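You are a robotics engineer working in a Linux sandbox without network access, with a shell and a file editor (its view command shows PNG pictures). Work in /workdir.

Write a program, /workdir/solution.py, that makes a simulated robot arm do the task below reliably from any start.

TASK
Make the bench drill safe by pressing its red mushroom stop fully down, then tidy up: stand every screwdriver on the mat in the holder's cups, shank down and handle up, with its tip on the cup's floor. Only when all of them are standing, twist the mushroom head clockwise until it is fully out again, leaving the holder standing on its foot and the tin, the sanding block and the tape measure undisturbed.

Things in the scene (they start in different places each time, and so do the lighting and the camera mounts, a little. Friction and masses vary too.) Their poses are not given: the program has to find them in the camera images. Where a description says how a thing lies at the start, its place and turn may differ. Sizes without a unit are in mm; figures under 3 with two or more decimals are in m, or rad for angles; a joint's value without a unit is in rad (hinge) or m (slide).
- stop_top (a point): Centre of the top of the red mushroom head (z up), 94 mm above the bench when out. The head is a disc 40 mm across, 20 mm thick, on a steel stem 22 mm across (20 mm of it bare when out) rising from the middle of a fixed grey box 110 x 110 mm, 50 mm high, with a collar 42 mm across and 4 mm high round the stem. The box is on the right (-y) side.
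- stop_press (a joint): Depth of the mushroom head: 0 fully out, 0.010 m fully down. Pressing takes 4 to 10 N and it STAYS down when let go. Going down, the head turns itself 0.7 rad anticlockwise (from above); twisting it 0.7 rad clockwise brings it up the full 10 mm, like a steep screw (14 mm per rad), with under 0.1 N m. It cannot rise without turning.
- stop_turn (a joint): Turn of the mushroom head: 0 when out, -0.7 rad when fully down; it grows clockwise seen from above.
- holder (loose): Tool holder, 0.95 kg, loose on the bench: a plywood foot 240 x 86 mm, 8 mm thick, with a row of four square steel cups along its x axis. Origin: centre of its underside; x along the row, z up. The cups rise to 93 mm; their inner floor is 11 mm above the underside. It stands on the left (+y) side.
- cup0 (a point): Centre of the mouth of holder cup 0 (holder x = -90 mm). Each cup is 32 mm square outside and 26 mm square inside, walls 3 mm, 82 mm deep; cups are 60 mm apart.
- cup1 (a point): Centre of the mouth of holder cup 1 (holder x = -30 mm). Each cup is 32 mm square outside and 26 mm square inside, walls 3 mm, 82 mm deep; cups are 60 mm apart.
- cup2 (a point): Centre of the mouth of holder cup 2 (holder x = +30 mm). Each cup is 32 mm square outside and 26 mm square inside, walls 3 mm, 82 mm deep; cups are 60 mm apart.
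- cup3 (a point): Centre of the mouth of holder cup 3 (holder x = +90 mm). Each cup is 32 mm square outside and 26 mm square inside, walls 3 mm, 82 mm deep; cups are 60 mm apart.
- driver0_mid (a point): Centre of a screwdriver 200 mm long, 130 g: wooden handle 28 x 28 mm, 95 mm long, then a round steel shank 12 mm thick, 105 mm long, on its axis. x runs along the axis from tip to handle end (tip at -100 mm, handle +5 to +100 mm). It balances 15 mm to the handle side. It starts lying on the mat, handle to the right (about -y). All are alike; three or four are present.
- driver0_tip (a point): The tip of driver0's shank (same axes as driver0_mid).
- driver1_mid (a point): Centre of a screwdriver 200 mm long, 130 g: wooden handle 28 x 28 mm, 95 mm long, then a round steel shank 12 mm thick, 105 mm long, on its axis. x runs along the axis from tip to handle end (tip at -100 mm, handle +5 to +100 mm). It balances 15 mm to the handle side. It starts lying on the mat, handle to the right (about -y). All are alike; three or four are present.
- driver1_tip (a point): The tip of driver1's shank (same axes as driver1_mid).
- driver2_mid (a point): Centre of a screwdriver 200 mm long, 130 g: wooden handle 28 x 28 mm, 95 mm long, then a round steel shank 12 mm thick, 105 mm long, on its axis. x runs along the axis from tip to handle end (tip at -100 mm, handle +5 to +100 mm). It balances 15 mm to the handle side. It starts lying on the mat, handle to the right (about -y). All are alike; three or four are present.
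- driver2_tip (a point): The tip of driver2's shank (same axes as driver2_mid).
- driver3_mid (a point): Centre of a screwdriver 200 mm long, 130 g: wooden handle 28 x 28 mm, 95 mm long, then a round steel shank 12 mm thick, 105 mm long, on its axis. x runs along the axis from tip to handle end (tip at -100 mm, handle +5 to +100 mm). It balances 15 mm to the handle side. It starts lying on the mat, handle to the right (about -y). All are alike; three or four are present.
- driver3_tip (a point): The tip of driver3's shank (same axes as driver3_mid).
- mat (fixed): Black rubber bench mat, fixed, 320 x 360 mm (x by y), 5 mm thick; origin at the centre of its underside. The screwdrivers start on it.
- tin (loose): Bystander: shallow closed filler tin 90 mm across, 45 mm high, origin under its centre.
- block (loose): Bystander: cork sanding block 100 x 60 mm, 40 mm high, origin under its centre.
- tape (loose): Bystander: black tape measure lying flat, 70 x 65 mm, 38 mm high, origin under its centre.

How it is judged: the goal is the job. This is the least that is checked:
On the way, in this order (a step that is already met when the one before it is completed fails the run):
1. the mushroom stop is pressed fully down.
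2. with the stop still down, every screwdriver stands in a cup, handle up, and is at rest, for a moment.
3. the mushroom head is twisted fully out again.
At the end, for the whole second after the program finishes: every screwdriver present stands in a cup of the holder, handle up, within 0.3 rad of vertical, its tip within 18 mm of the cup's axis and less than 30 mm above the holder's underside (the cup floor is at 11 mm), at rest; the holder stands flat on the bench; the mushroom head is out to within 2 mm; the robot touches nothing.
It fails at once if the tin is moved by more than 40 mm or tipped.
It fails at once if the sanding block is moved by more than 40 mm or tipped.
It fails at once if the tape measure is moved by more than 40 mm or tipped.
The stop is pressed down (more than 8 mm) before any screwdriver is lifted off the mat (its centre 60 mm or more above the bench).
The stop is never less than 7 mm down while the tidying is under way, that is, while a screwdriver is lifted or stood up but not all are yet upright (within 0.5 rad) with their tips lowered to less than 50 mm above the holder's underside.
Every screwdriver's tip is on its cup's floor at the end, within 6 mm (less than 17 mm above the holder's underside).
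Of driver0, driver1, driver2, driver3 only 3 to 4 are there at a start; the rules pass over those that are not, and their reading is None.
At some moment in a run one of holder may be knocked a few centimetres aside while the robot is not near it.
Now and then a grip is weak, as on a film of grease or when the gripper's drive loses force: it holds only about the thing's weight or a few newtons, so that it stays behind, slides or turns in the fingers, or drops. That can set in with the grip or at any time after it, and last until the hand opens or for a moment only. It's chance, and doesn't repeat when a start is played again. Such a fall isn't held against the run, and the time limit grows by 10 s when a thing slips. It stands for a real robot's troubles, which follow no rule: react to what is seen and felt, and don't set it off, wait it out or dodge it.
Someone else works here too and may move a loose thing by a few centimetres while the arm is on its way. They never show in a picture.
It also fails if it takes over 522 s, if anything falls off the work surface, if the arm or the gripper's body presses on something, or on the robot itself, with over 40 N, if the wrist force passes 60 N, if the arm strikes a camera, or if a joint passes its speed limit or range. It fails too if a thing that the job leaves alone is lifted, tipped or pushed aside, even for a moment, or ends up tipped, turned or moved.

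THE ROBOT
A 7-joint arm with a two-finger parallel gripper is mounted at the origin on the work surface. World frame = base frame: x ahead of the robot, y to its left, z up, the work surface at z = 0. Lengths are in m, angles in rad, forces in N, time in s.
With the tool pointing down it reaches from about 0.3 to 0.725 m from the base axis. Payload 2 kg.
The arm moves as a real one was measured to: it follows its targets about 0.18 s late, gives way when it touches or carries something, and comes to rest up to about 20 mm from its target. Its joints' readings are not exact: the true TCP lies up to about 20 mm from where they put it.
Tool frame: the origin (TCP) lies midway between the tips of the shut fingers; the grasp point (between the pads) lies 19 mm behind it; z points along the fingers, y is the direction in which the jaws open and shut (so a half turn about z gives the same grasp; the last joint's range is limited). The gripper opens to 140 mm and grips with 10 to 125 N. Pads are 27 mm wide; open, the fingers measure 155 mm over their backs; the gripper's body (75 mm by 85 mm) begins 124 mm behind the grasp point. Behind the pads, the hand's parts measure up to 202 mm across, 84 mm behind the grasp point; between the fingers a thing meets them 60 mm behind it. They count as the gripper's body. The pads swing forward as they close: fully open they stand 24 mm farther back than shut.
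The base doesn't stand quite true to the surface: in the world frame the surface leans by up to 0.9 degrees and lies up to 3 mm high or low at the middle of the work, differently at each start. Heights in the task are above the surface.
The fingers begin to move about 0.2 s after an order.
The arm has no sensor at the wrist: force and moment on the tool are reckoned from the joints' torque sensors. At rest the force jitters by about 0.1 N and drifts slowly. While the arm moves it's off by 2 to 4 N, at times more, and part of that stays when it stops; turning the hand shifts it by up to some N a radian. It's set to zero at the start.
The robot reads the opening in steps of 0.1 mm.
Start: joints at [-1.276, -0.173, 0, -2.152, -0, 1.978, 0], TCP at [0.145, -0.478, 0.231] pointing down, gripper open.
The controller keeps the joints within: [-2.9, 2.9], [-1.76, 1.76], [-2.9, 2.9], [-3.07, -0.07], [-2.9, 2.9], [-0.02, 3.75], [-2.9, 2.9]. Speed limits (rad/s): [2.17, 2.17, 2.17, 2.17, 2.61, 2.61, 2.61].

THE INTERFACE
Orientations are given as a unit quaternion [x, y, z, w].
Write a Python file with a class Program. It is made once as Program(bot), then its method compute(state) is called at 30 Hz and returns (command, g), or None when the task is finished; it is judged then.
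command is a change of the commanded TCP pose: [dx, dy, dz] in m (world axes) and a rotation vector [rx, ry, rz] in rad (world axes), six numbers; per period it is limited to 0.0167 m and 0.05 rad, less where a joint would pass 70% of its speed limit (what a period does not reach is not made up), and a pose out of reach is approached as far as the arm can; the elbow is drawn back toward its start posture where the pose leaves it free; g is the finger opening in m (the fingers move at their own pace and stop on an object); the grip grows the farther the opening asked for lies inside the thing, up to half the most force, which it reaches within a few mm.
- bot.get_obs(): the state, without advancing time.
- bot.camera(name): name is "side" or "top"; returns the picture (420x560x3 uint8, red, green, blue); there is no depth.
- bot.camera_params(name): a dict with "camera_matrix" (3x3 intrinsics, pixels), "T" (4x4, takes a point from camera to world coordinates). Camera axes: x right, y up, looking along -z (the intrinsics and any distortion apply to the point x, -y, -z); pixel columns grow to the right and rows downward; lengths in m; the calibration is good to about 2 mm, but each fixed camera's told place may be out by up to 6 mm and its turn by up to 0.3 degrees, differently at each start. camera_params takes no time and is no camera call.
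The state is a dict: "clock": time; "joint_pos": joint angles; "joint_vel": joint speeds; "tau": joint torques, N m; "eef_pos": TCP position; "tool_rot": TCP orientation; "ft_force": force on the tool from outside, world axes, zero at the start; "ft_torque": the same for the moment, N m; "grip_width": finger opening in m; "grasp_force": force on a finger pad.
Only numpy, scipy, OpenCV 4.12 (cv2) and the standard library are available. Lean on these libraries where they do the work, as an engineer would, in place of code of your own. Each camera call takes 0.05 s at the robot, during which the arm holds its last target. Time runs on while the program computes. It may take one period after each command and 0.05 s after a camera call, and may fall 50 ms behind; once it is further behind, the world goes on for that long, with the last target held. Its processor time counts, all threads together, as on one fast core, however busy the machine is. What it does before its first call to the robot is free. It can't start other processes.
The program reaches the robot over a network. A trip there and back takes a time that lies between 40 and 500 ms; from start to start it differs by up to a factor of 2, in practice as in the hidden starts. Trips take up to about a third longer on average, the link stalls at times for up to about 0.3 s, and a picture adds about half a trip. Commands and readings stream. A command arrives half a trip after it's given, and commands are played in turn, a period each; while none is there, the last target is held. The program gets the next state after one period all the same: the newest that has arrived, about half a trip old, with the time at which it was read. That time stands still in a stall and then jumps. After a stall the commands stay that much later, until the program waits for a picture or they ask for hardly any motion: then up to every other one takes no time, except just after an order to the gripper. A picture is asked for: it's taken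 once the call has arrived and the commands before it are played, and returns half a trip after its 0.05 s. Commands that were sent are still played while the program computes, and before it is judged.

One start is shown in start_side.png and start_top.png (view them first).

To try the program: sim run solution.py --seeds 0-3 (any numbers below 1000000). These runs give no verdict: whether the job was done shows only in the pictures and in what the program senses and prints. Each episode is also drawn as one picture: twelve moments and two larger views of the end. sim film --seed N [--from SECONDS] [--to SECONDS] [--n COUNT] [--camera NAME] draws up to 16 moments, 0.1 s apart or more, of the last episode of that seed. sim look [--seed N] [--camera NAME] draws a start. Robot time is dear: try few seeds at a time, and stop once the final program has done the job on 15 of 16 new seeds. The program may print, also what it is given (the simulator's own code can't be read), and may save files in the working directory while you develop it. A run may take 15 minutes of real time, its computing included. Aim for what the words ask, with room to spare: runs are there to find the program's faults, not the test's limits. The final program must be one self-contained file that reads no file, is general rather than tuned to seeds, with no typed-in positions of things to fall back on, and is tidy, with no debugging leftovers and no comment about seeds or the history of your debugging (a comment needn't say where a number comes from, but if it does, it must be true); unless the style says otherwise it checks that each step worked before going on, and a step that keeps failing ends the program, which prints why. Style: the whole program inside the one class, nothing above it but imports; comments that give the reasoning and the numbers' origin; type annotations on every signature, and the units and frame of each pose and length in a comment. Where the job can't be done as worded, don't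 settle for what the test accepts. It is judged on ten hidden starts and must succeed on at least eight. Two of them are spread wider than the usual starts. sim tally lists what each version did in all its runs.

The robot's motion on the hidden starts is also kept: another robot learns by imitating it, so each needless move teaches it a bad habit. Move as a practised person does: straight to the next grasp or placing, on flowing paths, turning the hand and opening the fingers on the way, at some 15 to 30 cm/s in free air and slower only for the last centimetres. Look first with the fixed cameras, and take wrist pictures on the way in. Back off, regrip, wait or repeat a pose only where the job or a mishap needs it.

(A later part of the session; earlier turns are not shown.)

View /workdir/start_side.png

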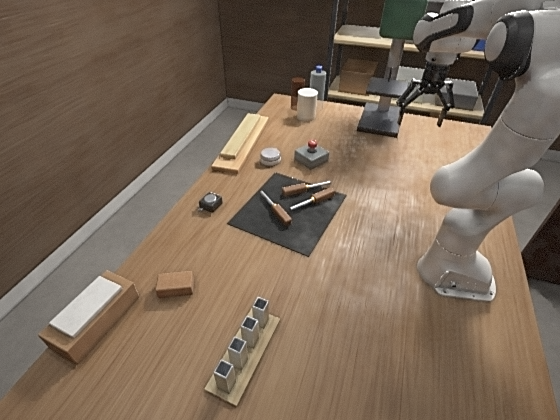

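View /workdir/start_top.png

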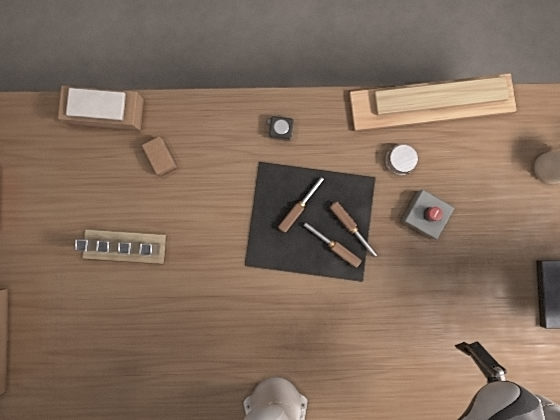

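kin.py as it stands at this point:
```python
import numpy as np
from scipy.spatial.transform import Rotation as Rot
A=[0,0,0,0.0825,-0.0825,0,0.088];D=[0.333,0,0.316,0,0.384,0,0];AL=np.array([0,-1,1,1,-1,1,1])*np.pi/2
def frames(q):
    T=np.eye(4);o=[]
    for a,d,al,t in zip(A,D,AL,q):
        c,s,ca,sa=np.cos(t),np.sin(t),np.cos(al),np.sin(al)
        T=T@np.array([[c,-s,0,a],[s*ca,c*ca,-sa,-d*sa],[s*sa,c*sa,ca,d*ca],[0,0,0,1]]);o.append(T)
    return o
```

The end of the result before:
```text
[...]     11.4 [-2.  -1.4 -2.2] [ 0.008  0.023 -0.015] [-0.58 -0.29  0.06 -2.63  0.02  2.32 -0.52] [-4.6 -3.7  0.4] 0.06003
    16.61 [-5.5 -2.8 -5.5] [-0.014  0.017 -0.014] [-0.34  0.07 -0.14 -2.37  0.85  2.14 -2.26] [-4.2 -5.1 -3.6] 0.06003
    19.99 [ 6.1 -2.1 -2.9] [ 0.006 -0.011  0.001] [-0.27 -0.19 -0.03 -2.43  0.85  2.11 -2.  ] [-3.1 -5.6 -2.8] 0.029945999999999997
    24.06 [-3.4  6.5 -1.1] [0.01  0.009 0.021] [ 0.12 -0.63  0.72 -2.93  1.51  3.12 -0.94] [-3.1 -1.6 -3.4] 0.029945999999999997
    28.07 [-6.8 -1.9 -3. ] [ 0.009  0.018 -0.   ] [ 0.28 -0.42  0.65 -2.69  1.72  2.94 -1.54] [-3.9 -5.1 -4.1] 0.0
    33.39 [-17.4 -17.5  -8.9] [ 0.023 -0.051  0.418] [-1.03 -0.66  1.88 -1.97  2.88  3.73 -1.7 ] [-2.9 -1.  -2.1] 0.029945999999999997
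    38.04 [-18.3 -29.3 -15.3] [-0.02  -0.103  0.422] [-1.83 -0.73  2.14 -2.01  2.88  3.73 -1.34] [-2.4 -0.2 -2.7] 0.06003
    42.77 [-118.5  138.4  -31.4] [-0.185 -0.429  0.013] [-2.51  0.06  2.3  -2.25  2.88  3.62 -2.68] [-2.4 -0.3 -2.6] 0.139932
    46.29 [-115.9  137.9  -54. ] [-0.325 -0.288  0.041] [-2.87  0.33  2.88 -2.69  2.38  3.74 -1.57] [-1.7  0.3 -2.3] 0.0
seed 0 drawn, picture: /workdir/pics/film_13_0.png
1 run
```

```bash
cd /workdir; cp data/probe.pkl data/probe0.pkl; python3 -c "import matplotlib" ; cat > pl.py <<'E'
import cv2,numpy as np
def plot(series,fn,W=1700,H=200):
    out=[]
    cols=[(0,0,255),(0,160,0),(255,0,0),(0,160,200),(200,0,200),(160,160,0),(0,0,0)]
    for name,t,Y in series:
        Y=np.array(Y,float).reshape(len(t),-1);im=np.full((H,W,3),255,np.uint8);lo,hi=Y.min(),Y.max()+1e-9
        t=np.array(t);x=50+(t-t[0])/(t[-1]-t[0])*(W-60);f=lambda y:H-10-(y-lo)/(hi-lo)*(H-20)
        cv2.line(im,(0,int(f(0))),(W,int(f(0))),(200,200,200))
        for s in np.arange(np.ceil(t[0]),t[-1],max(1,int((t[-1]-t[0])/30))):
            xx=int(np.interp(s,t,x));cv2.line(im,(xx,0),(xx,H),(230,230,230));cv2.putText(im,f'{s:.0f}',(xx,H-2),0,.35,(0,0,0))
        for k in range(Y.shape[1]): cv2.polylines(im,[np.int32(np.c_[x,f(Y[:,k])])],False,cols[k%7],1,cv2.LINE_AA)
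        cv2.putText(im,f'{name} {hi:.3g}',(2,12),0,.45,(0,0,0));cv2.putText(im,f'{lo:.3g}',(2,H-12),0,.45,(0,0,0));im[-1]=0;out.append(im)
    cv2.imwrite(fn,np.vstack(out))
E
python3 -c "
import pickle,numpy as np,cv2
from pl import *
log,pics=pickle.load(open('data/probe0.pkl','rb'))
L=[l for l in log if l[0]['clock']<30]
t=[l[0]['clock'] for l in L]
plot([('p',t,[np.r_[l[0]['eef_pos'],l[1]] for l in L]),('err',t,[np.clip(l[0]['eef_pos']-l[1],-.02,.02) for l in L]),('q',t,[l[0]['joint_pos'] for l in L]),('f',t,[l[0]['ft_force'] for l in L]),('g',t,[[l[0]['grip_width'],l[3]] for l in L])],'a.png')
L=[l for l in log if l[0]['clock']>46]
rows=[]
for c in ('top','side'):
  r=[]
  for d in pics[:7]:
    P=d[c+'_p'];T=P['T'];x=(d['st']['eef_pos']-T[:3,3])@T[:3,:3]*[1,-1,-1];u=P['camera_matrix']@x;u=u[:2]/u[2]
    M=np.array([[4,0,200-4*u[0]],[0,4,280-4*u[1]]])
    im=cv2.warpAffine(d[c][:,:,::-1],M,(400,400),flags=cv2.INTER_CUBIC);cv2.circle(im,(200,280),3,(0,255,0));r.append(im)
  r.append(r[0]*0);rows+= [np.hstack(r[:4]),np.hstack(r[4:])]
cv2.imwrite('b.png',np.vstack(rows))
"
```

View /workdir/a.png

View /workdir/b.png

View /workdir/pics/film_13_0.png

```text
Traceback (most recent call last):
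  File "<string>", line 1, in <module>
    import matplotlib
ModuleNotFoundError: No module named 'matplotlib'
```

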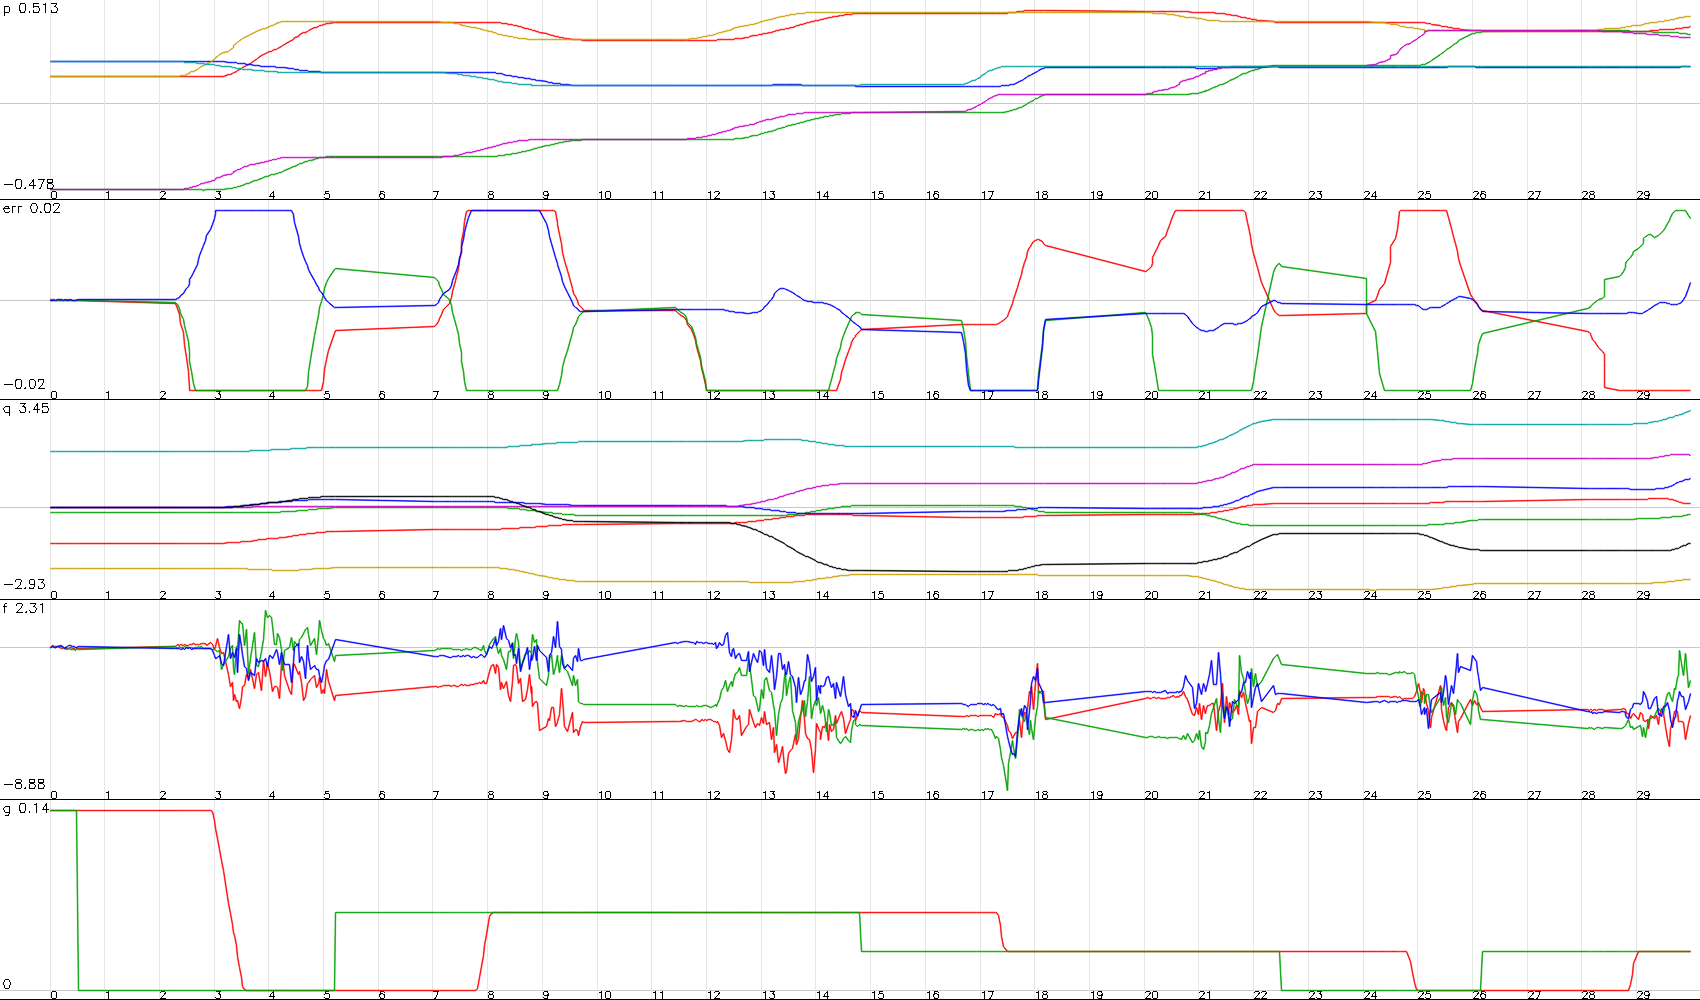

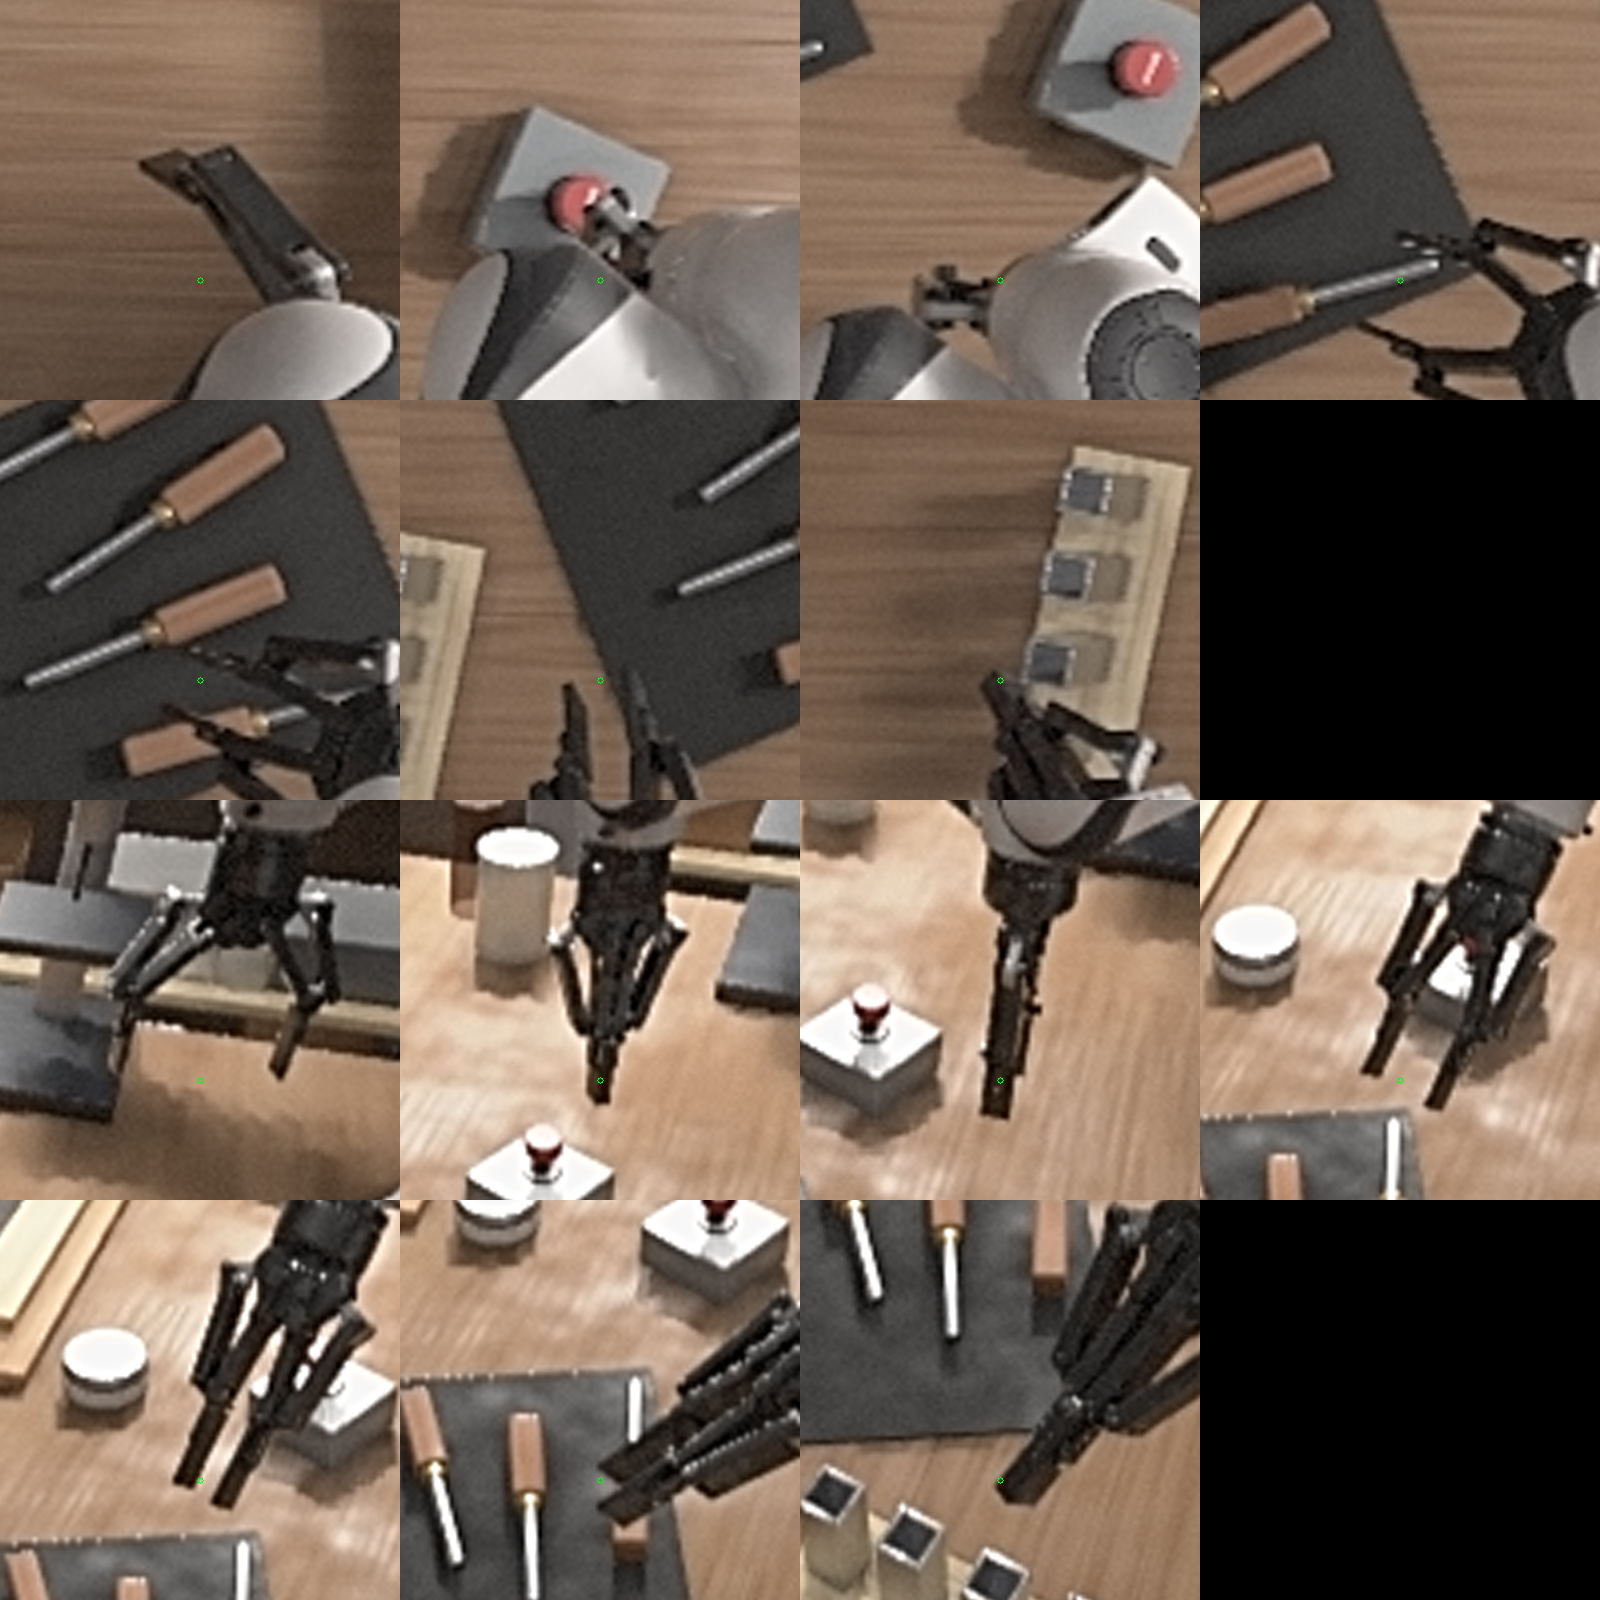

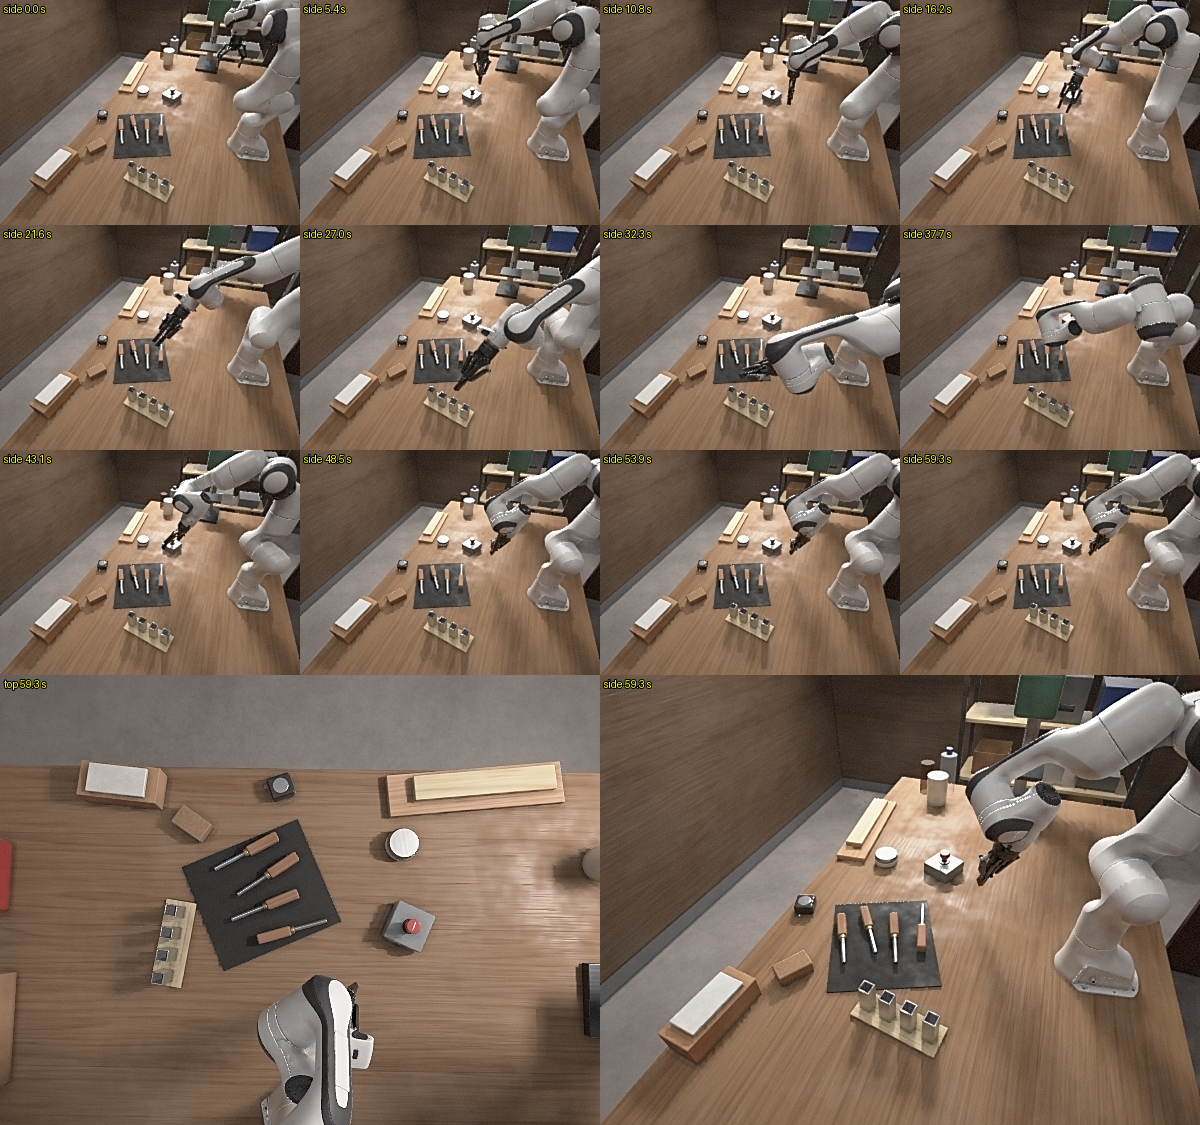

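```bash
cd /workdir; cat >> kin.py <<'E'
Q0=np.array([-1.276,-0.173,0,-2.152,0,1.978,0]);L=0.35087
LO=np.array([-2.9,-1.76,-2.9,-3.07,-2.9,-0.02,-2.9]);HI=np.array([2.9,1.76,2.9,-0.07,2.9,3.75,2.9]);VM=np.array([2.17]*4+[2.61]*3)
def fk(q):
    F=np.array(frames(q));R=F[-1,:3,:3];p=F[-1,:3,3]+L*R[:,2]
    z=F[:,:3,2];J=np.vstack([np.cross(z,p-F[:,:3,3]).T,z.T]);return p,R,J
E
cat > idk.py <<'E'
from kin import *
import pickle
np.set_printoptions(precision=3,suppress=True,linewidth=150)
log,pics=pickle.load(open('data/probe0.pkl','rb'))
tp=[d['st']['clock'] for d in pics]
def sim(k,w,it=3,show=False):
    q=log[0][0]['joint_pos'].copy();n=0;E=[]
    for i,(st,p,qq,g) in enumerate(log):
        if n<7 and st['clock']>=tp[n]-1e-6:
            E.append(q-pics[n]['st']['joint_pos']);n+=1
        if n==7:break
        for j in range(it):
            pp,R,J=fk(q);e=np.r_[p-pp,(Rot.from_quat(qq)*Rot.from_matrix(R).inv()).as_rotvec()]
            Jp=np.linalg.pinv(J);q=q+Jp@e+((np.eye(7)-Jp@J)@(k*w*(Q0-q)) if j==0 else 0)
    return np.array(E)
for name,w in (('all',np.ones(7)),('no1',np.array([0,1,1,1,1,1,1])),('3',np.array([0,0,1,0,0,0,0]))):
  for k in (0,0.003,0.01,0.02,0.05,0.2):
    E=sim(k,w,2);print(name,k,E[:,2],np.abs(E).mean())
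L_=[l for l in log if 13<l[0]['clock']<21]
for l in L_[::6]: print(round(l[0]['clock'],2),l[0]['joint_pos'])
E
python3 idk.py
```

```text
all 0 [0.    0.173 0.252 0.178 0.162 0.173 0.3  ] 0.07612289149497274
all 0.003 [0.    0.169 0.241 0.228 0.234 0.231 0.381] 0.09507348512808901
all 0.01 [0.    0.162 0.225 0.335 0.336 0.278 0.436] 0.11574744928793493
all 0.02 [0.    0.155 0.213 0.445 0.381 0.284 0.453] 0.12478088544880767
all 0.05 [0.    0.145 0.201 0.579 0.356 0.283 0.465] 0.13019436108642138
all 0.2 [0.    0.14  0.196 0.623 0.327 0.286 0.466] 0.13066124009653587
no1 0 [0.    0.173 0.252 0.178 0.162 0.173 0.3  ] 0.07612289149497274
no1 0.003 [0.    0.143 0.182 0.078 0.05  0.03  0.135] 0.03741660172506564
no1 0.01 [ 0.     0.083  0.062 -0.036 -0.076 -0.18  -1.089] 0.14699409529994167
no1 0.02 [ 0.     0.016 -0.04  -0.057 -0.124 -0.26  -1.089] 0.17146344581173842
no1 0.05 [ 0.    -0.103 -0.146  0.074 -0.164 -0.381 -1.093] 0.21140172132718305
no1 0.2 [ 0.    -0.2   -0.189  0.278 -0.418 -0.424 -1.092] 0.24719125580096604
3 0 [0.    0.173 0.252 0.178 0.162 0.173 0.3  ] 0.07612289149497274
3 0.003 [0.    0.142 0.194 0.108 0.093 0.091 0.166] 0.04748509049021295
3 0.01 [ 0.     0.08   0.095  0.03   0.029 -0.021 -0.069] 0.027554188299931535
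3 0.02 [ 0.     0.01   0.014  0.018  0.026 -0.087 -1.116] 0.10967773568298056
3 0.05 [ 0.    -0.11  -0.057  0.088  0.056 -0.159 -1.105] 0.13268569069922886
3 0.2 [ 0.    -0.202 -0.057  0.141  0.033 -0.255 -1.089] 0.16723967873877235
13.03 [-0.453 -0.29  -0.059 -2.653  0.208  2.384 -0.917]
13.25 [-0.396 -0.289 -0.112 -2.655  0.312  2.391 -1.114]
13.44 [-0.344 -0.278 -0.161 -2.655  0.422  2.391 -1.319]
13.65 [-0.294 -0.24  -0.204 -2.638  0.546  2.391 -1.55 ]
13.85 [-0.265 -0.181 -0.227 -2.595  0.653  2.359 -1.757]
14.05 [-0.259 -0.114 -0.233 -2.537  0.737  2.296 -1.937]
14.22 [-0.259 -0.055 -0.233 -2.485  0.79   2.241 -2.063]
14.44 [-0.259  0.008 -0.232 -2.427  0.83   2.185 -2.176]
14.66 [-0.269  0.052 -0.215 -2.387  0.849  2.153 -2.237]
14.82 [-0.282  0.067 -0.202 -2.373  0.852  2.145 -2.252]
16.82 [-0.344  0.07  -0.141 -2.369  0.852  2.144 -2.255]
17.03 [-0.344  0.07  -0.141 -2.369  0.852  2.144 -2.255]
17.21 [-0.344  0.07  -0.141 -2.369  0.852  2.144 -2.255]
17.4 [-0.347  0.07  -0.134 -2.368  0.852  2.144 -2.255]
17.62 [-0.347  0.049 -0.106 -2.368  0.852  2.137 -2.24 ]
17.81 [-0.34  -0.009 -0.068 -2.372  0.852  2.122 -2.171]
17.92 [-0.325 -0.059 -0.046 -2.381  0.852  2.116 -2.117]
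18.13 [-0.29  -0.154 -0.016 -2.404  0.852  2.111 -2.025]
20.12 [-0.267 -0.193 -0.029 -2.43   0.851  2.11  -2.004]
20.26 [-0.267 -0.193 -0.029 -2.43   0.851  2.11  -2.004]
20.53 [-0.267 -0.193 -0.029 -2.43   0.851  2.11  -2.004]
20.65 [-0.266 -0.193 -0.029 -2.43   0.851  2.11  -2.004]
20.92 [-0.257 -0.203 -0.03  -2.448  0.855  2.118 -1.979]
```

```bash
cd /workdir; cat > idk.py <<'E'
from kin import *
import pickle
from scipy.optimize import least_squares
np.set_printoptions(precision=3,suppress=True,linewidth=150)
log,pics=pickle.load(open('data/probe0.pkl','rb'))
tp=[d['st']['clock'] for d in pics]
def sim(kw,N=6,mode=0):
    q=log[0][0]['joint_pos'].copy();n=0;E=[]
    for i,(st,p,qq,g) in enumerate(log):
        if st['clock']>=tp[n]-1e-6:
            E.append(q-pics[n]['st']['joint_pos']);n+=1
        if n==N:break
        pp,R,J=fk(q);e=np.r_[p-pp,(Rot.from_quat(qq)*Rot.from_matrix(R).inv()).as_rotvec()]
        Jp=np.linalg.pinv(J);q=q+Jp@e+(np.eye(7)-Jp@J)@(kw*(Q0-q))
    return np.array(E)
for m in ([0,0,1,0,0,0,0],[0,1,1,1,0,0,0],[1,0,1,0,0,0,0],[0,0,1,0,1,0,0],[0,1,1,1,1,1,0],[1,1,1,1,1,1,1]):
    m=np.array(m,bool)
    def f(x):
        k=np.zeros(7);k[m]=x*.01;return sim(k).ravel()
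    r=least_squares(f,np.array([0,0,1.3,0,0,0,0])[m],diff_step=None,max_nfev=8);print(m*1,r.x,np.sqrt(np.mean(r.fun**2)),r.fun.reshape(-1,7)[:,2])
k=np.zeros(7);k[2]=.0133;print(sim(k,7))
E
python3 idk.py
```

```text
[0 0 1 0 0 0 0] [1.356] 0.03127066539293878 [ 0.     0.053  0.059  0.017  0.022 -0.051]
[0 1 1 1 0 0 0] [ -9.757   2.212 -15.339] 0.014125336137359428 [ 0.    -0.003  0.003  0.003  0.004  0.006]
[1 0 1 0 0 0 0] [0.043 1.486] 0.030488250978726816 [ 0.     0.047  0.057  0.034  0.043 -0.043]
[0 0 1 0 1 0 0] [ 2.021 -0.914] 0.018418515350540926 [0.    0.01  0.015 0.024 0.05  0.009]
[0 1 1 1 1 1 0] [ -7.835   2.2   -15.956   0.051   0.555] 0.013750695537653656 [ 0.    -0.002  0.003  0.004  0.004  0.018]
[1 1 1 1 1 1 1] [-0.034 -3.257  2.093  5.308  0.103  0.446  0.277] 0.013634872279515252 [ 0.     0.002 -0.003  0.001  0.005  0.017]
[[ 0.    -0.     0.    -0.     0.     0.     0.   ]
 [-0.05   0.014  0.055  0.018 -0.015  0.004  0.024]
 [-0.057 -0.026  0.062 -0.022  0.035  0.022 -0.038]
 [-0.019  0.006  0.018  0.016  0.012 -0.02  -0.018]
 [-0.019 -0.022  0.022 -0.011 -0.012 -0.008  0.023]
 [ 0.054  0.033 -0.05  -0.009 -0.068  0.065  0.058]
 [ 0.165  0.062 -0.151  0.028  0.003  0.092 -0.053]]
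```

```bash
cd /workdir; cat > idk.py <<'E'
from kin import *
import pickle
from scipy.optimize import least_squares
np.set_printoptions(precision=3,suppress=True,linewidth=150)
log,pics=pickle.load(open('data/probe0.pkl','rb'))
tp=[d['st']['clock'] for d in pics]
Rs=Rot.from_quat([l[2] for l in log]).as_matrix()
def sim(fn,N=7):
    q=log[0][0]['joint_pos'].copy();n=0;E=[]
    for i,(st,p,qq,g) in enumerate(log):
        if st['clock']>=tp[n]-1e-6:
            E.append(q-pics[n]['st']['joint_pos']);n+=1
        if n==N:break
        pp,R,J=fk(q);e=np.r_[p-pp,Rot.from_matrix(Rs[i]@R.T).as_rotvec()]
        Jp=np.linalg.pinv(J);q=q+Jp@e+fn(np.eye(7)-Jp@J,q)
    return np.array(E)
e3=np.eye(7)[2]
def cl(v,m): return v*min(1,m/(np.abs(v).max()+1e-12))
M={'clip3':lambda x:lambda N,q:N@np.clip(x[0]*.01*e3*(Q0-q),-x[1]*.01,x[1]*.01),
'clipafter':lambda x:lambda N,q:cl(N@(x[0]*.01*e3*(Q0-q)),x[1]*.005),
'no1clip':lambda x:lambda N,q:N@np.clip(x[0]*.01*np.array([0,1,1,1,1,1,1])*(Q0-q),-x[1]*.01,x[1]*.01),
'allclip':lambda x:lambda N,q:N@np.clip(x[0]*.01*(Q0-q),-x[1]*.01,x[1]*.01),
}
for k,m in M.items():
    r=least_squares(lambda x:sim(m(x)).ravel(),[2.5,.6],max_nfev=12);print(k,r.x,np.sqrt(np.mean(r.fun**2)),r.fun.reshape(-1,7)[:,2])
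for d in pics[:7]:
    q=d['st']['joint_pos'];J=fk(q)[2];print(q,np.linalg.svd(J)[2][-1])
E
python3 idk.py
```

```text
clip3 [2.189 0.457] 0.01742838816812191 [ 0.     0.022  0.013  0.025  0.031 -0.002  0.003]
clipafter [11.944  0.315] 0.020565895923005457 [ 0.     0.043  0.016  0.017  0.031 -0.016 -0.008]
no1clip [4.091 0.309] 0.022786326925532674 [ 0.     0.061  0.004 -0.032  0.004 -0.025  0.016]
allclip [5.035 0.077] 0.110082084168893 [0.    0.173 0.238 0.156 0.141 0.156 0.286]
[-1.276 -0.168 -0.    -2.151  0.     1.979 -0.   ] [ 0.717 -0.    -0.679 -0.    -0.123  0.     0.097]
[-0.797 -0.017  0.204 -2.137  0.016  2.111  0.387] [-0.708 -0.002  0.706  0.     0.014 -0.    -0.011]
[-0.577 -0.287  0.056 -2.629  0.016  2.318 -0.52 ] [ 0.663  0.01  -0.674 -0.001 -0.26   0.003  0.197]
[-0.344  0.07  -0.141 -2.369  0.852  2.144 -2.255] [-0.703 -0.008  0.709 -0.006 -0.044  0.034  0.028]
[-0.267 -0.193 -0.029 -2.43   0.851  2.11  -2.004] [ 0.711 -0.008 -0.682 -0.015 -0.117  0.093  0.077]
[ 0.119 -0.633  0.72  -2.928  1.512  3.125 -0.935] [ 0.577  0.283 -0.544 -0.035 -0.31   0.417  0.139]
[ 0.275 -0.415  0.651 -2.693  1.717  2.943 -1.537] [-0.675 -0.218  0.617 -0.031  0.031 -0.315  0.122]
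```

```bash
cd /workdir; cat > feas.py <<'E'
from kin import *
np.set_printoptions(precision=2,suppress=True,linewidth=170)
def ori(yaw,tilt): return (Rot.from_euler('z',yaw)*Rot.from_euler('y',-tilt)*Rot.from_euler('x',np.pi)).as_matrix()
def ik(p,R,q):
    q=q.copy();m=[0,1,3,4,5,6]
    for i in range(30):
        pp,RR,J=fk(q);e=np.r_[p-pp,Rot.from_matrix(R@RR.T).as_rotvec()]
        if np.abs(e).max()<1e-4:return q,np.linalg.svd(J[:,m])[1][-1]
        J=J[:,m];d=J.T@np.linalg.solve(J@J.T+1e-4*np.eye(6),e);q[m]+=d*min(1,.4/np.abs(d).max())
    return None,0
for z,tilts in ((0.17,(45,55,65)),(0.03,(25,35,45))):
 for tl in tilts:
  print('z',z,'tilt',tl)
  for r in (.35,.42,.5,.58,.66):
    s=''
    for ph in (0,30,50,70,90,120,150,180):
        q=np.array([0,0,0,-2.2,0,2.2,-np.radians(ph)])
        for u in np.linspace(0,1,6):
            q,sv=ik(np.array([r,0,z]),ori(np.radians(ph),u*np.radians(tl)),q)
            if q is None:break
        s+=f'|{ph:3d} '+('     --         ' if q is None else f'{q[3]:5.2f} {q[4]:4.1f} {q[5]:4.2f} ')+f'{sv:.2f}'[1:]
    print(r,s)
E
python3 feas.py
```

```text
z 0.17 tilt 45
0.35 |  0      --         .00| 30 -3.29  0.9 2.24 .06| 50 -3.01  0.9 2.03 .13| 70 -2.75  0.8 1.88 .19| 90 -2.51  0.6 1.74 .22|120 -2.18  0.4 1.55 .20|150 -1.94  0.2 1.40 .18|180 -1.85  0.0 1.34 .18
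0.42 |  0 -3.36 -0.0 3.18 .05| 30 -3.08  1.2 2.57 .09| 50 -2.85  1.0 2.20 .16| 70 -2.59  0.8 1.96 .21| 90 -2.33  0.7 1.77 .21|120 -1.95  0.5 1.52 .18|150 -1.64  0.2 1.31 .15|180 -1.52  0.0 1.23 .14
0.5 |  0 -3.10  0.0 3.42 .01| 30 -2.83  1.3 2.66 .11| 50 -2.64  1.1 2.29 .19| 70 -2.38  0.9 2.01 .21| 90 -2.09  0.7 1.77 .20|120 -1.62  0.5 1.44 .15|150 -1.17  0.3 1.14 .10|180 -0.92  0.0 0.99 .06
0.58 |  0 -2.86  0.0 3.45 .04| 30 -2.59  1.4 2.69 .13| 50 -2.41  1.1 2.33 .21| 70 -2.14  0.9 2.02 .20| 90 -1.80  0.7 1.74 .17|120 -1.17  0.5 1.30 .10|150      --         .00|180      --         .00
0.66 |  0 -2.61  0.0 3.41 .04| 30 -2.34  1.4 2.70 .14| 50 -2.16  1.1 2.34 .20| 70 -1.86  0.9 2.00 .18| 90 -1.45  0.7 1.67 .13|120      --         .00|150      --         .00|180      --         .00
z 0.17 tilt 55
0.35 |  0      --         .00| 30 -3.36  1.1 2.08 .05| 50 -3.01  1.0 1.91 .13| 70 -2.71  0.9 1.77 .19| 90 -2.44  0.7 1.63 .22|120 -2.06  0.5 1.42 .20|150 -1.77  0.2 1.24 .17|180 -1.66  0.0 1.17 .16
0.42 |  0 -3.44  0.0 3.78 .02| 30 -3.13  1.5 2.43 .08| 50 -2.86  1.2 2.06 .16| 70 -2.56  0.9 1.84 .21| 90 -2.26  0.8 1.65 .21|120 -1.81  0.5 1.37 .17|150 -1.42  0.3 1.12 .13|180 -1.25  0.0 1.01 .11
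0.5 |  0 -3.18  0.0 3.90 .08| 30 -2.87  1.7 2.51 .12| 50 -2.66  1.3 2.15 .19| 70 -2.36  1.0 1.89 .21| 90 -2.02  0.8 1.64 .19|120 -1.45  0.6 1.27 .13|150 -0.68  0.3 0.83 .03|180      --         .00
0.58 |  0 -2.94  0.0 3.86 .11| 30 -2.63  1.7 2.55 .15| 50 -2.44  1.3 2.20 .22| 70 -2.12  1.0 1.91 .20| 90 -1.73  0.8 1.61 .17|120 -0.88  0.6 1.09 .06|150      --         .00|180      --         .00
0.66 |  0 -2.69  0.0 3.78 .12| 30 -2.39  1.7 2.58 .16| 50 -2.19  1.3 2.23 .21| 70 -1.85  1.0 1.90 .18| 90 -1.37  0.8 1.55 .13|120      --         .00|150      --         .00|180      --         .00
z 0.17 tilt 65
0.35 |  0      --         .00| 30 -3.36  1.3 1.90 .05| 50 -2.97  1.1 1.78 .14| 70 -2.66  0.9 1.66 .20| 90 -2.36  0.7 1.52 .22|120 -1.94  0.5 1.29 .19|150 -1.60  0.3 1.08 .15|180 -1.45  0.0 0.99 .13
0.42 |  0 -3.35  0.0 4.72 .06| 30 -3.16  1.6 2.18 .09| 50 -2.84  1.3 1.90 .17| 70 -2.51  1.0 1.71 .21| 90 -2.18  0.8 1.52 .21|120 -1.67  0.6 1.22 .16|150 -1.18  0.3 0.92 .10|180 -0.89  0.0 0.75 .06
0.5 |  0 -3.16  0.0 4.46 .10| 30 -2.92  1.9 2.28 .14| 50 -2.66  1.4 1.98 .20| 70 -2.32  1.1 1.75 .21| 90 -1.94  0.9 1.51 .19|120 -1.28  0.6 1.11 .11|150      --         .00|180      --         .00
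0.58 |  0 -2.94  0.0 4.29 .14| 30 -2.68  1.9 2.33 .17| 50 -2.44  1.5 2.04 .22| 70 -2.09  1.1 1.77 .20| 90 -1.66  0.9 1.49 .16|120      --         .00|150      --         .00|180      --         .00
0.66 |  0 -2.71  0.0 4.15 .17| 30 -2.44  2.0 2.38 .19| 50 -2.21  1.5 2.08 .21| 70 -1.83  1.2 1.78 .18| 90 -1.28  1.0 1.43 .12|120      --         .00|150      --         .00|180      --         .00
z 0.03 tilt 25
0.35 |  0 -3.31 -0.0 3.27 .02| 30 -3.13  1.2 2.92 .04| 50 -3.03  1.0 2.67 .09| 70 -2.89  0.8 2.49 .13| 90 -2.75  0.6 2.35 .18|120 -2.55  0.4 2.19 .22|150 -2.42  0.2 2.08 .21|180 -2.37  0.0 2.04 .21
0.42 |  0 -3.10  0.0 3.31 .01| 30 -2.90  1.2 2.93 .06| 50 -2.82  1.0 2.70 .11| 70 -2.69  0.8 2.50 .17| 90 -2.54  0.6 2.34 .22|120 -2.33  0.4 2.14 .21|150 -2.17  0.2 2.01 .20|180 -2.11  0.0 1.96 .19
0.5 |  0 -2.85  0.0 3.27 .01| 30 -2.67  1.1 2.91 .08| 50 -2.59  0.9 2.69 .14| 70 -2.45  0.7 2.48 .20| 90 -2.29  0.6 2.30 .21|120 -2.05  0.4 2.06 .19|150 -1.85  0.2 1.90 .17|180 -1.78  0.0 1.84 .16
0.58 |  0 -2.60 -0.0 3.18 .02| 30 -2.45  1.0 2.88 .10| 50 -2.34  0.8 2.65 .17| 70 -2.19  0.7 2.43 .20| 90 -2.01  0.5 2.22 .19|120 -1.71  0.4 1.95 .16|150 -1.46  0.2 1.75 .13|180 -1.35  0.0 1.67 .12
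0.66 |  0 -2.33 -0.0 3.08 .06| 30 -2.20  0.8 2.82 .13| 50 -2.07  0.7 2.59 .18| 70 -1.90  0.6 2.35 .18| 90 -1.67  0.5 2.12 .15|120 -1.27  0.3 1.78 .11|150 -0.75  0.2 1.44 .04|180      --         .00
z 0.03 tilt 35
0.35 |  0 -3.39  0.0 3.86 .05| 30 -3.13  1.7 2.80 .05| 50 -3.02  1.2 2.53 .09| 70 -2.85  0.9 2.35 .15| 90 -2.66  0.7 2.20 .20|120 -2.41  0.4 2.02 .21|150 -2.22  0.2 1.89 .20|180 -2.16  0.0 1.84 .20
0.42 |  0 -3.20  0.0 3.77 .09| 30 -2.91  1.8 2.80 .08| 50 -2.82  1.3 2.57 .12| 70 -2.66  1.0 2.36 .18| 90 -2.46  0.7 2.19 .22|120 -2.17  0.4 1.96 .20|150 -1.96  0.2 1.80 .18|180 -1.87  0.0 1.73 .17
0.5 |  0 -2.96  0.0 3.66 .11| 30 -2.67  1.7 2.82 .10| 50 -2.60  1.3 2.58 .15| 70 -2.43  0.9 2.36 .21| 90 -2.21  0.7 2.15 .20|120 -1.87  0.4 1.87 .17|150 -1.59  0.2 1.66 .14|180 -1.48  0.0 1.57 .13
0.58 |  0 -2.72  0.0 3.54 .10| 30 -2.45  1.6 2.83 .11| 50 -2.36  1.2 2.57 .17| 70 -2.18  0.9 2.33 .20| 90 -1.93  0.7 2.09 .18|120 -1.51  0.4 1.74 .14|150 -1.07  0.2 1.44 .08|180 -0.79  0.0 1.27 .04
0.66 |  0 -2.47  0.0 3.42 .07| 30 -2.22  1.4 2.83 .12| 50 -2.11  1.1 2.55 .18| 70 -1.89  0.8 2.27 .18| 90 -1.59  0.7 1.99 .15|120 -0.92  0.4 1.52 .06|150      --         .00|180      --         .00
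z 0.03 tilt 45
0.35 |  0 -3.32  0.0 4.68 .07| 30 -3.17  1.8 2.54 .07| 50 -3.00  1.3 2.34 .11| 70 -2.78  1.0 2.19 .17| 90 -2.56  0.7 2.05 .21|120 -2.25  0.5 1.85 .21|150 -2.02  0.2 1.69 .19|180 -1.94  0.0 1.63 .18
0.42 |  0 -3.20  0.0 4.34 .09| 30 -2.96  2.0 2.57 .10| 50 -2.82  1.4 2.38 .14| 70 -2.60  1.0 2.20 .20| 90 -2.36  0.8 2.03 .21|120 -2.01  0.5 1.78 .19|150 -1.73  0.2 1.58 .16|180 -1.61  0.0 1.50 .15
0.5 |  0 -3.01  0.0 4.10 .14| 30 -2.72  2.0 2.61 .13| 50 -2.60  1.5 2.41 .17| 70 -2.38  1.1 2.20 .22| 90 -2.12  0.8 1.99 .20|120 -1.69  0.5 1.67 .16|150 -1.28  0.2 1.39 .11|180 -1.08  0.0 1.26 .08
0.58 |  0 -2.79  0.0 3.93 .16| 30 -2.49  1.9 2.66 .14| 50 -2.37  1.4 2.43 .19| 70 -2.14  1.0 2.19 .20| 90 -1.84  0.8 1.93 .18|120 -1.26  0.5 1.52 .11|150      --         .00|180      --         .00
0.66 |  0 -2.55  0.0 3.78 .16| 30 -2.25  1.8 2.70 .14| 50 -2.13  1.4 2.43 .19| 70 -1.87  1.0 2.15 .18| 90 -1.49  0.8 1.85 .14|120      --         .00|150      --         .00|180      --         .00
```

```bash
cd /workdir; cat > hm.py <<'E'
from kin import *
import cv2,pickle,itertools
def box(c,s): return np.array(list(itertools.product((-.5,.5),repeat=3)))*s+c
def cyl(r,z0,z1,n=12):
    a=np.arange(n)*2*np.pi/n;return np.array([[r*np.cos(t),r*np.sin(t),z] for z in (z0,z1) for t in a])
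def bar(a,b,wx,t):
    a=np.array(a);b=np.array(b);u=(b-a)/np.linalg.norm(b-a);v=np.array([u[1],-u[0]])
    return np.array([[x,*(e+s*v*t/2)] for x in (-wx/2,wx/2) for e in (a,b) for s in (-1,1)])
P0=dict(zj=-.079,tip=0.0,pw=.027,pt=.0075,iw=.035,it=.010,ow=.027,ot=.012,el=.0182,ev=.026,oy=.0179,oz=-.0065,br=.0375,bz=-.150,fw=.027)
def hand(w,P=P0):
    th=np.arcsin((w/2-.0037)/.1);u=np.array([np.sin(th),np.cos(th)]);v=np.array([u[1],-u[0]])
    b=np.array([.0127,P['zj']-.1]);j=b+.1*u;ob=b+[P['oy'],P['oz']];oj=ob+.1*u;el=ob+P['el']*u+P['ev']*v
    tip=P['tip']-.1*(1-u[1])
    f=[bar((w/2+P['pt']/2,tip),(w/2+P['pt']/2,j[1]),P['pw'],P['pt']),bar(b,j+.005*u,P['iw'],P['it']),bar(el,oj+.004*u,P['ow'],P['ot']),bar(j,oj,P['fw'],.012)]
    return f+[x*[1,-1,1] for x in f]+[cyl(P['br'],-.24,P['bz']-.015),box((0,0,P['bz']-.02),(.04,.06,.04))]
def proj(P,X):
    T=P['T'];x=(X-T[:3,3])@T[:3,:3]*[1,-1,-1];u=x@P['camera_matrix'].T;return u[...,:2]/u[...,2:]
if __name__=='__main__':
  log,pics=pickle.load(open('data/probe0.pkl','rb'));r=[]
  for c,i in [('side',0),('side',1),('side',2),('side',3),('side',4),('side',5),('side',6),('top',3),('top',4)]:
    d=pics[i];p,R,_=fk(d['st']['joint_pos']);P=d[c+'_p'];u=proj(P,p-R[:,2]*.08)
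    M=np.array([[6,0,270-6*u[0]],[0,6,270-6*u[1]]])
    im=cv2.warpAffine(d[c][:,:,::-1],M,(540,540),flags=cv2.INTER_CUBIC);im=np.uint8(255*(im/255)**.6)
    for v in hand(d['st']['grip_width']):
        h=cv2.convexHull(np.float32(proj(P,v@R.T+p+[0,0,-.012])*6+M[:,2]));cv2.polylines(im,[np.int32(h)],True,(0,255,0))
    r.append(im)
  cv2.imwrite('a.png',np.vstack([np.hstack(r[i:i+3]) for i in (0,3,6)]))
E
python3 hm.py
```

View /workdir/a.png

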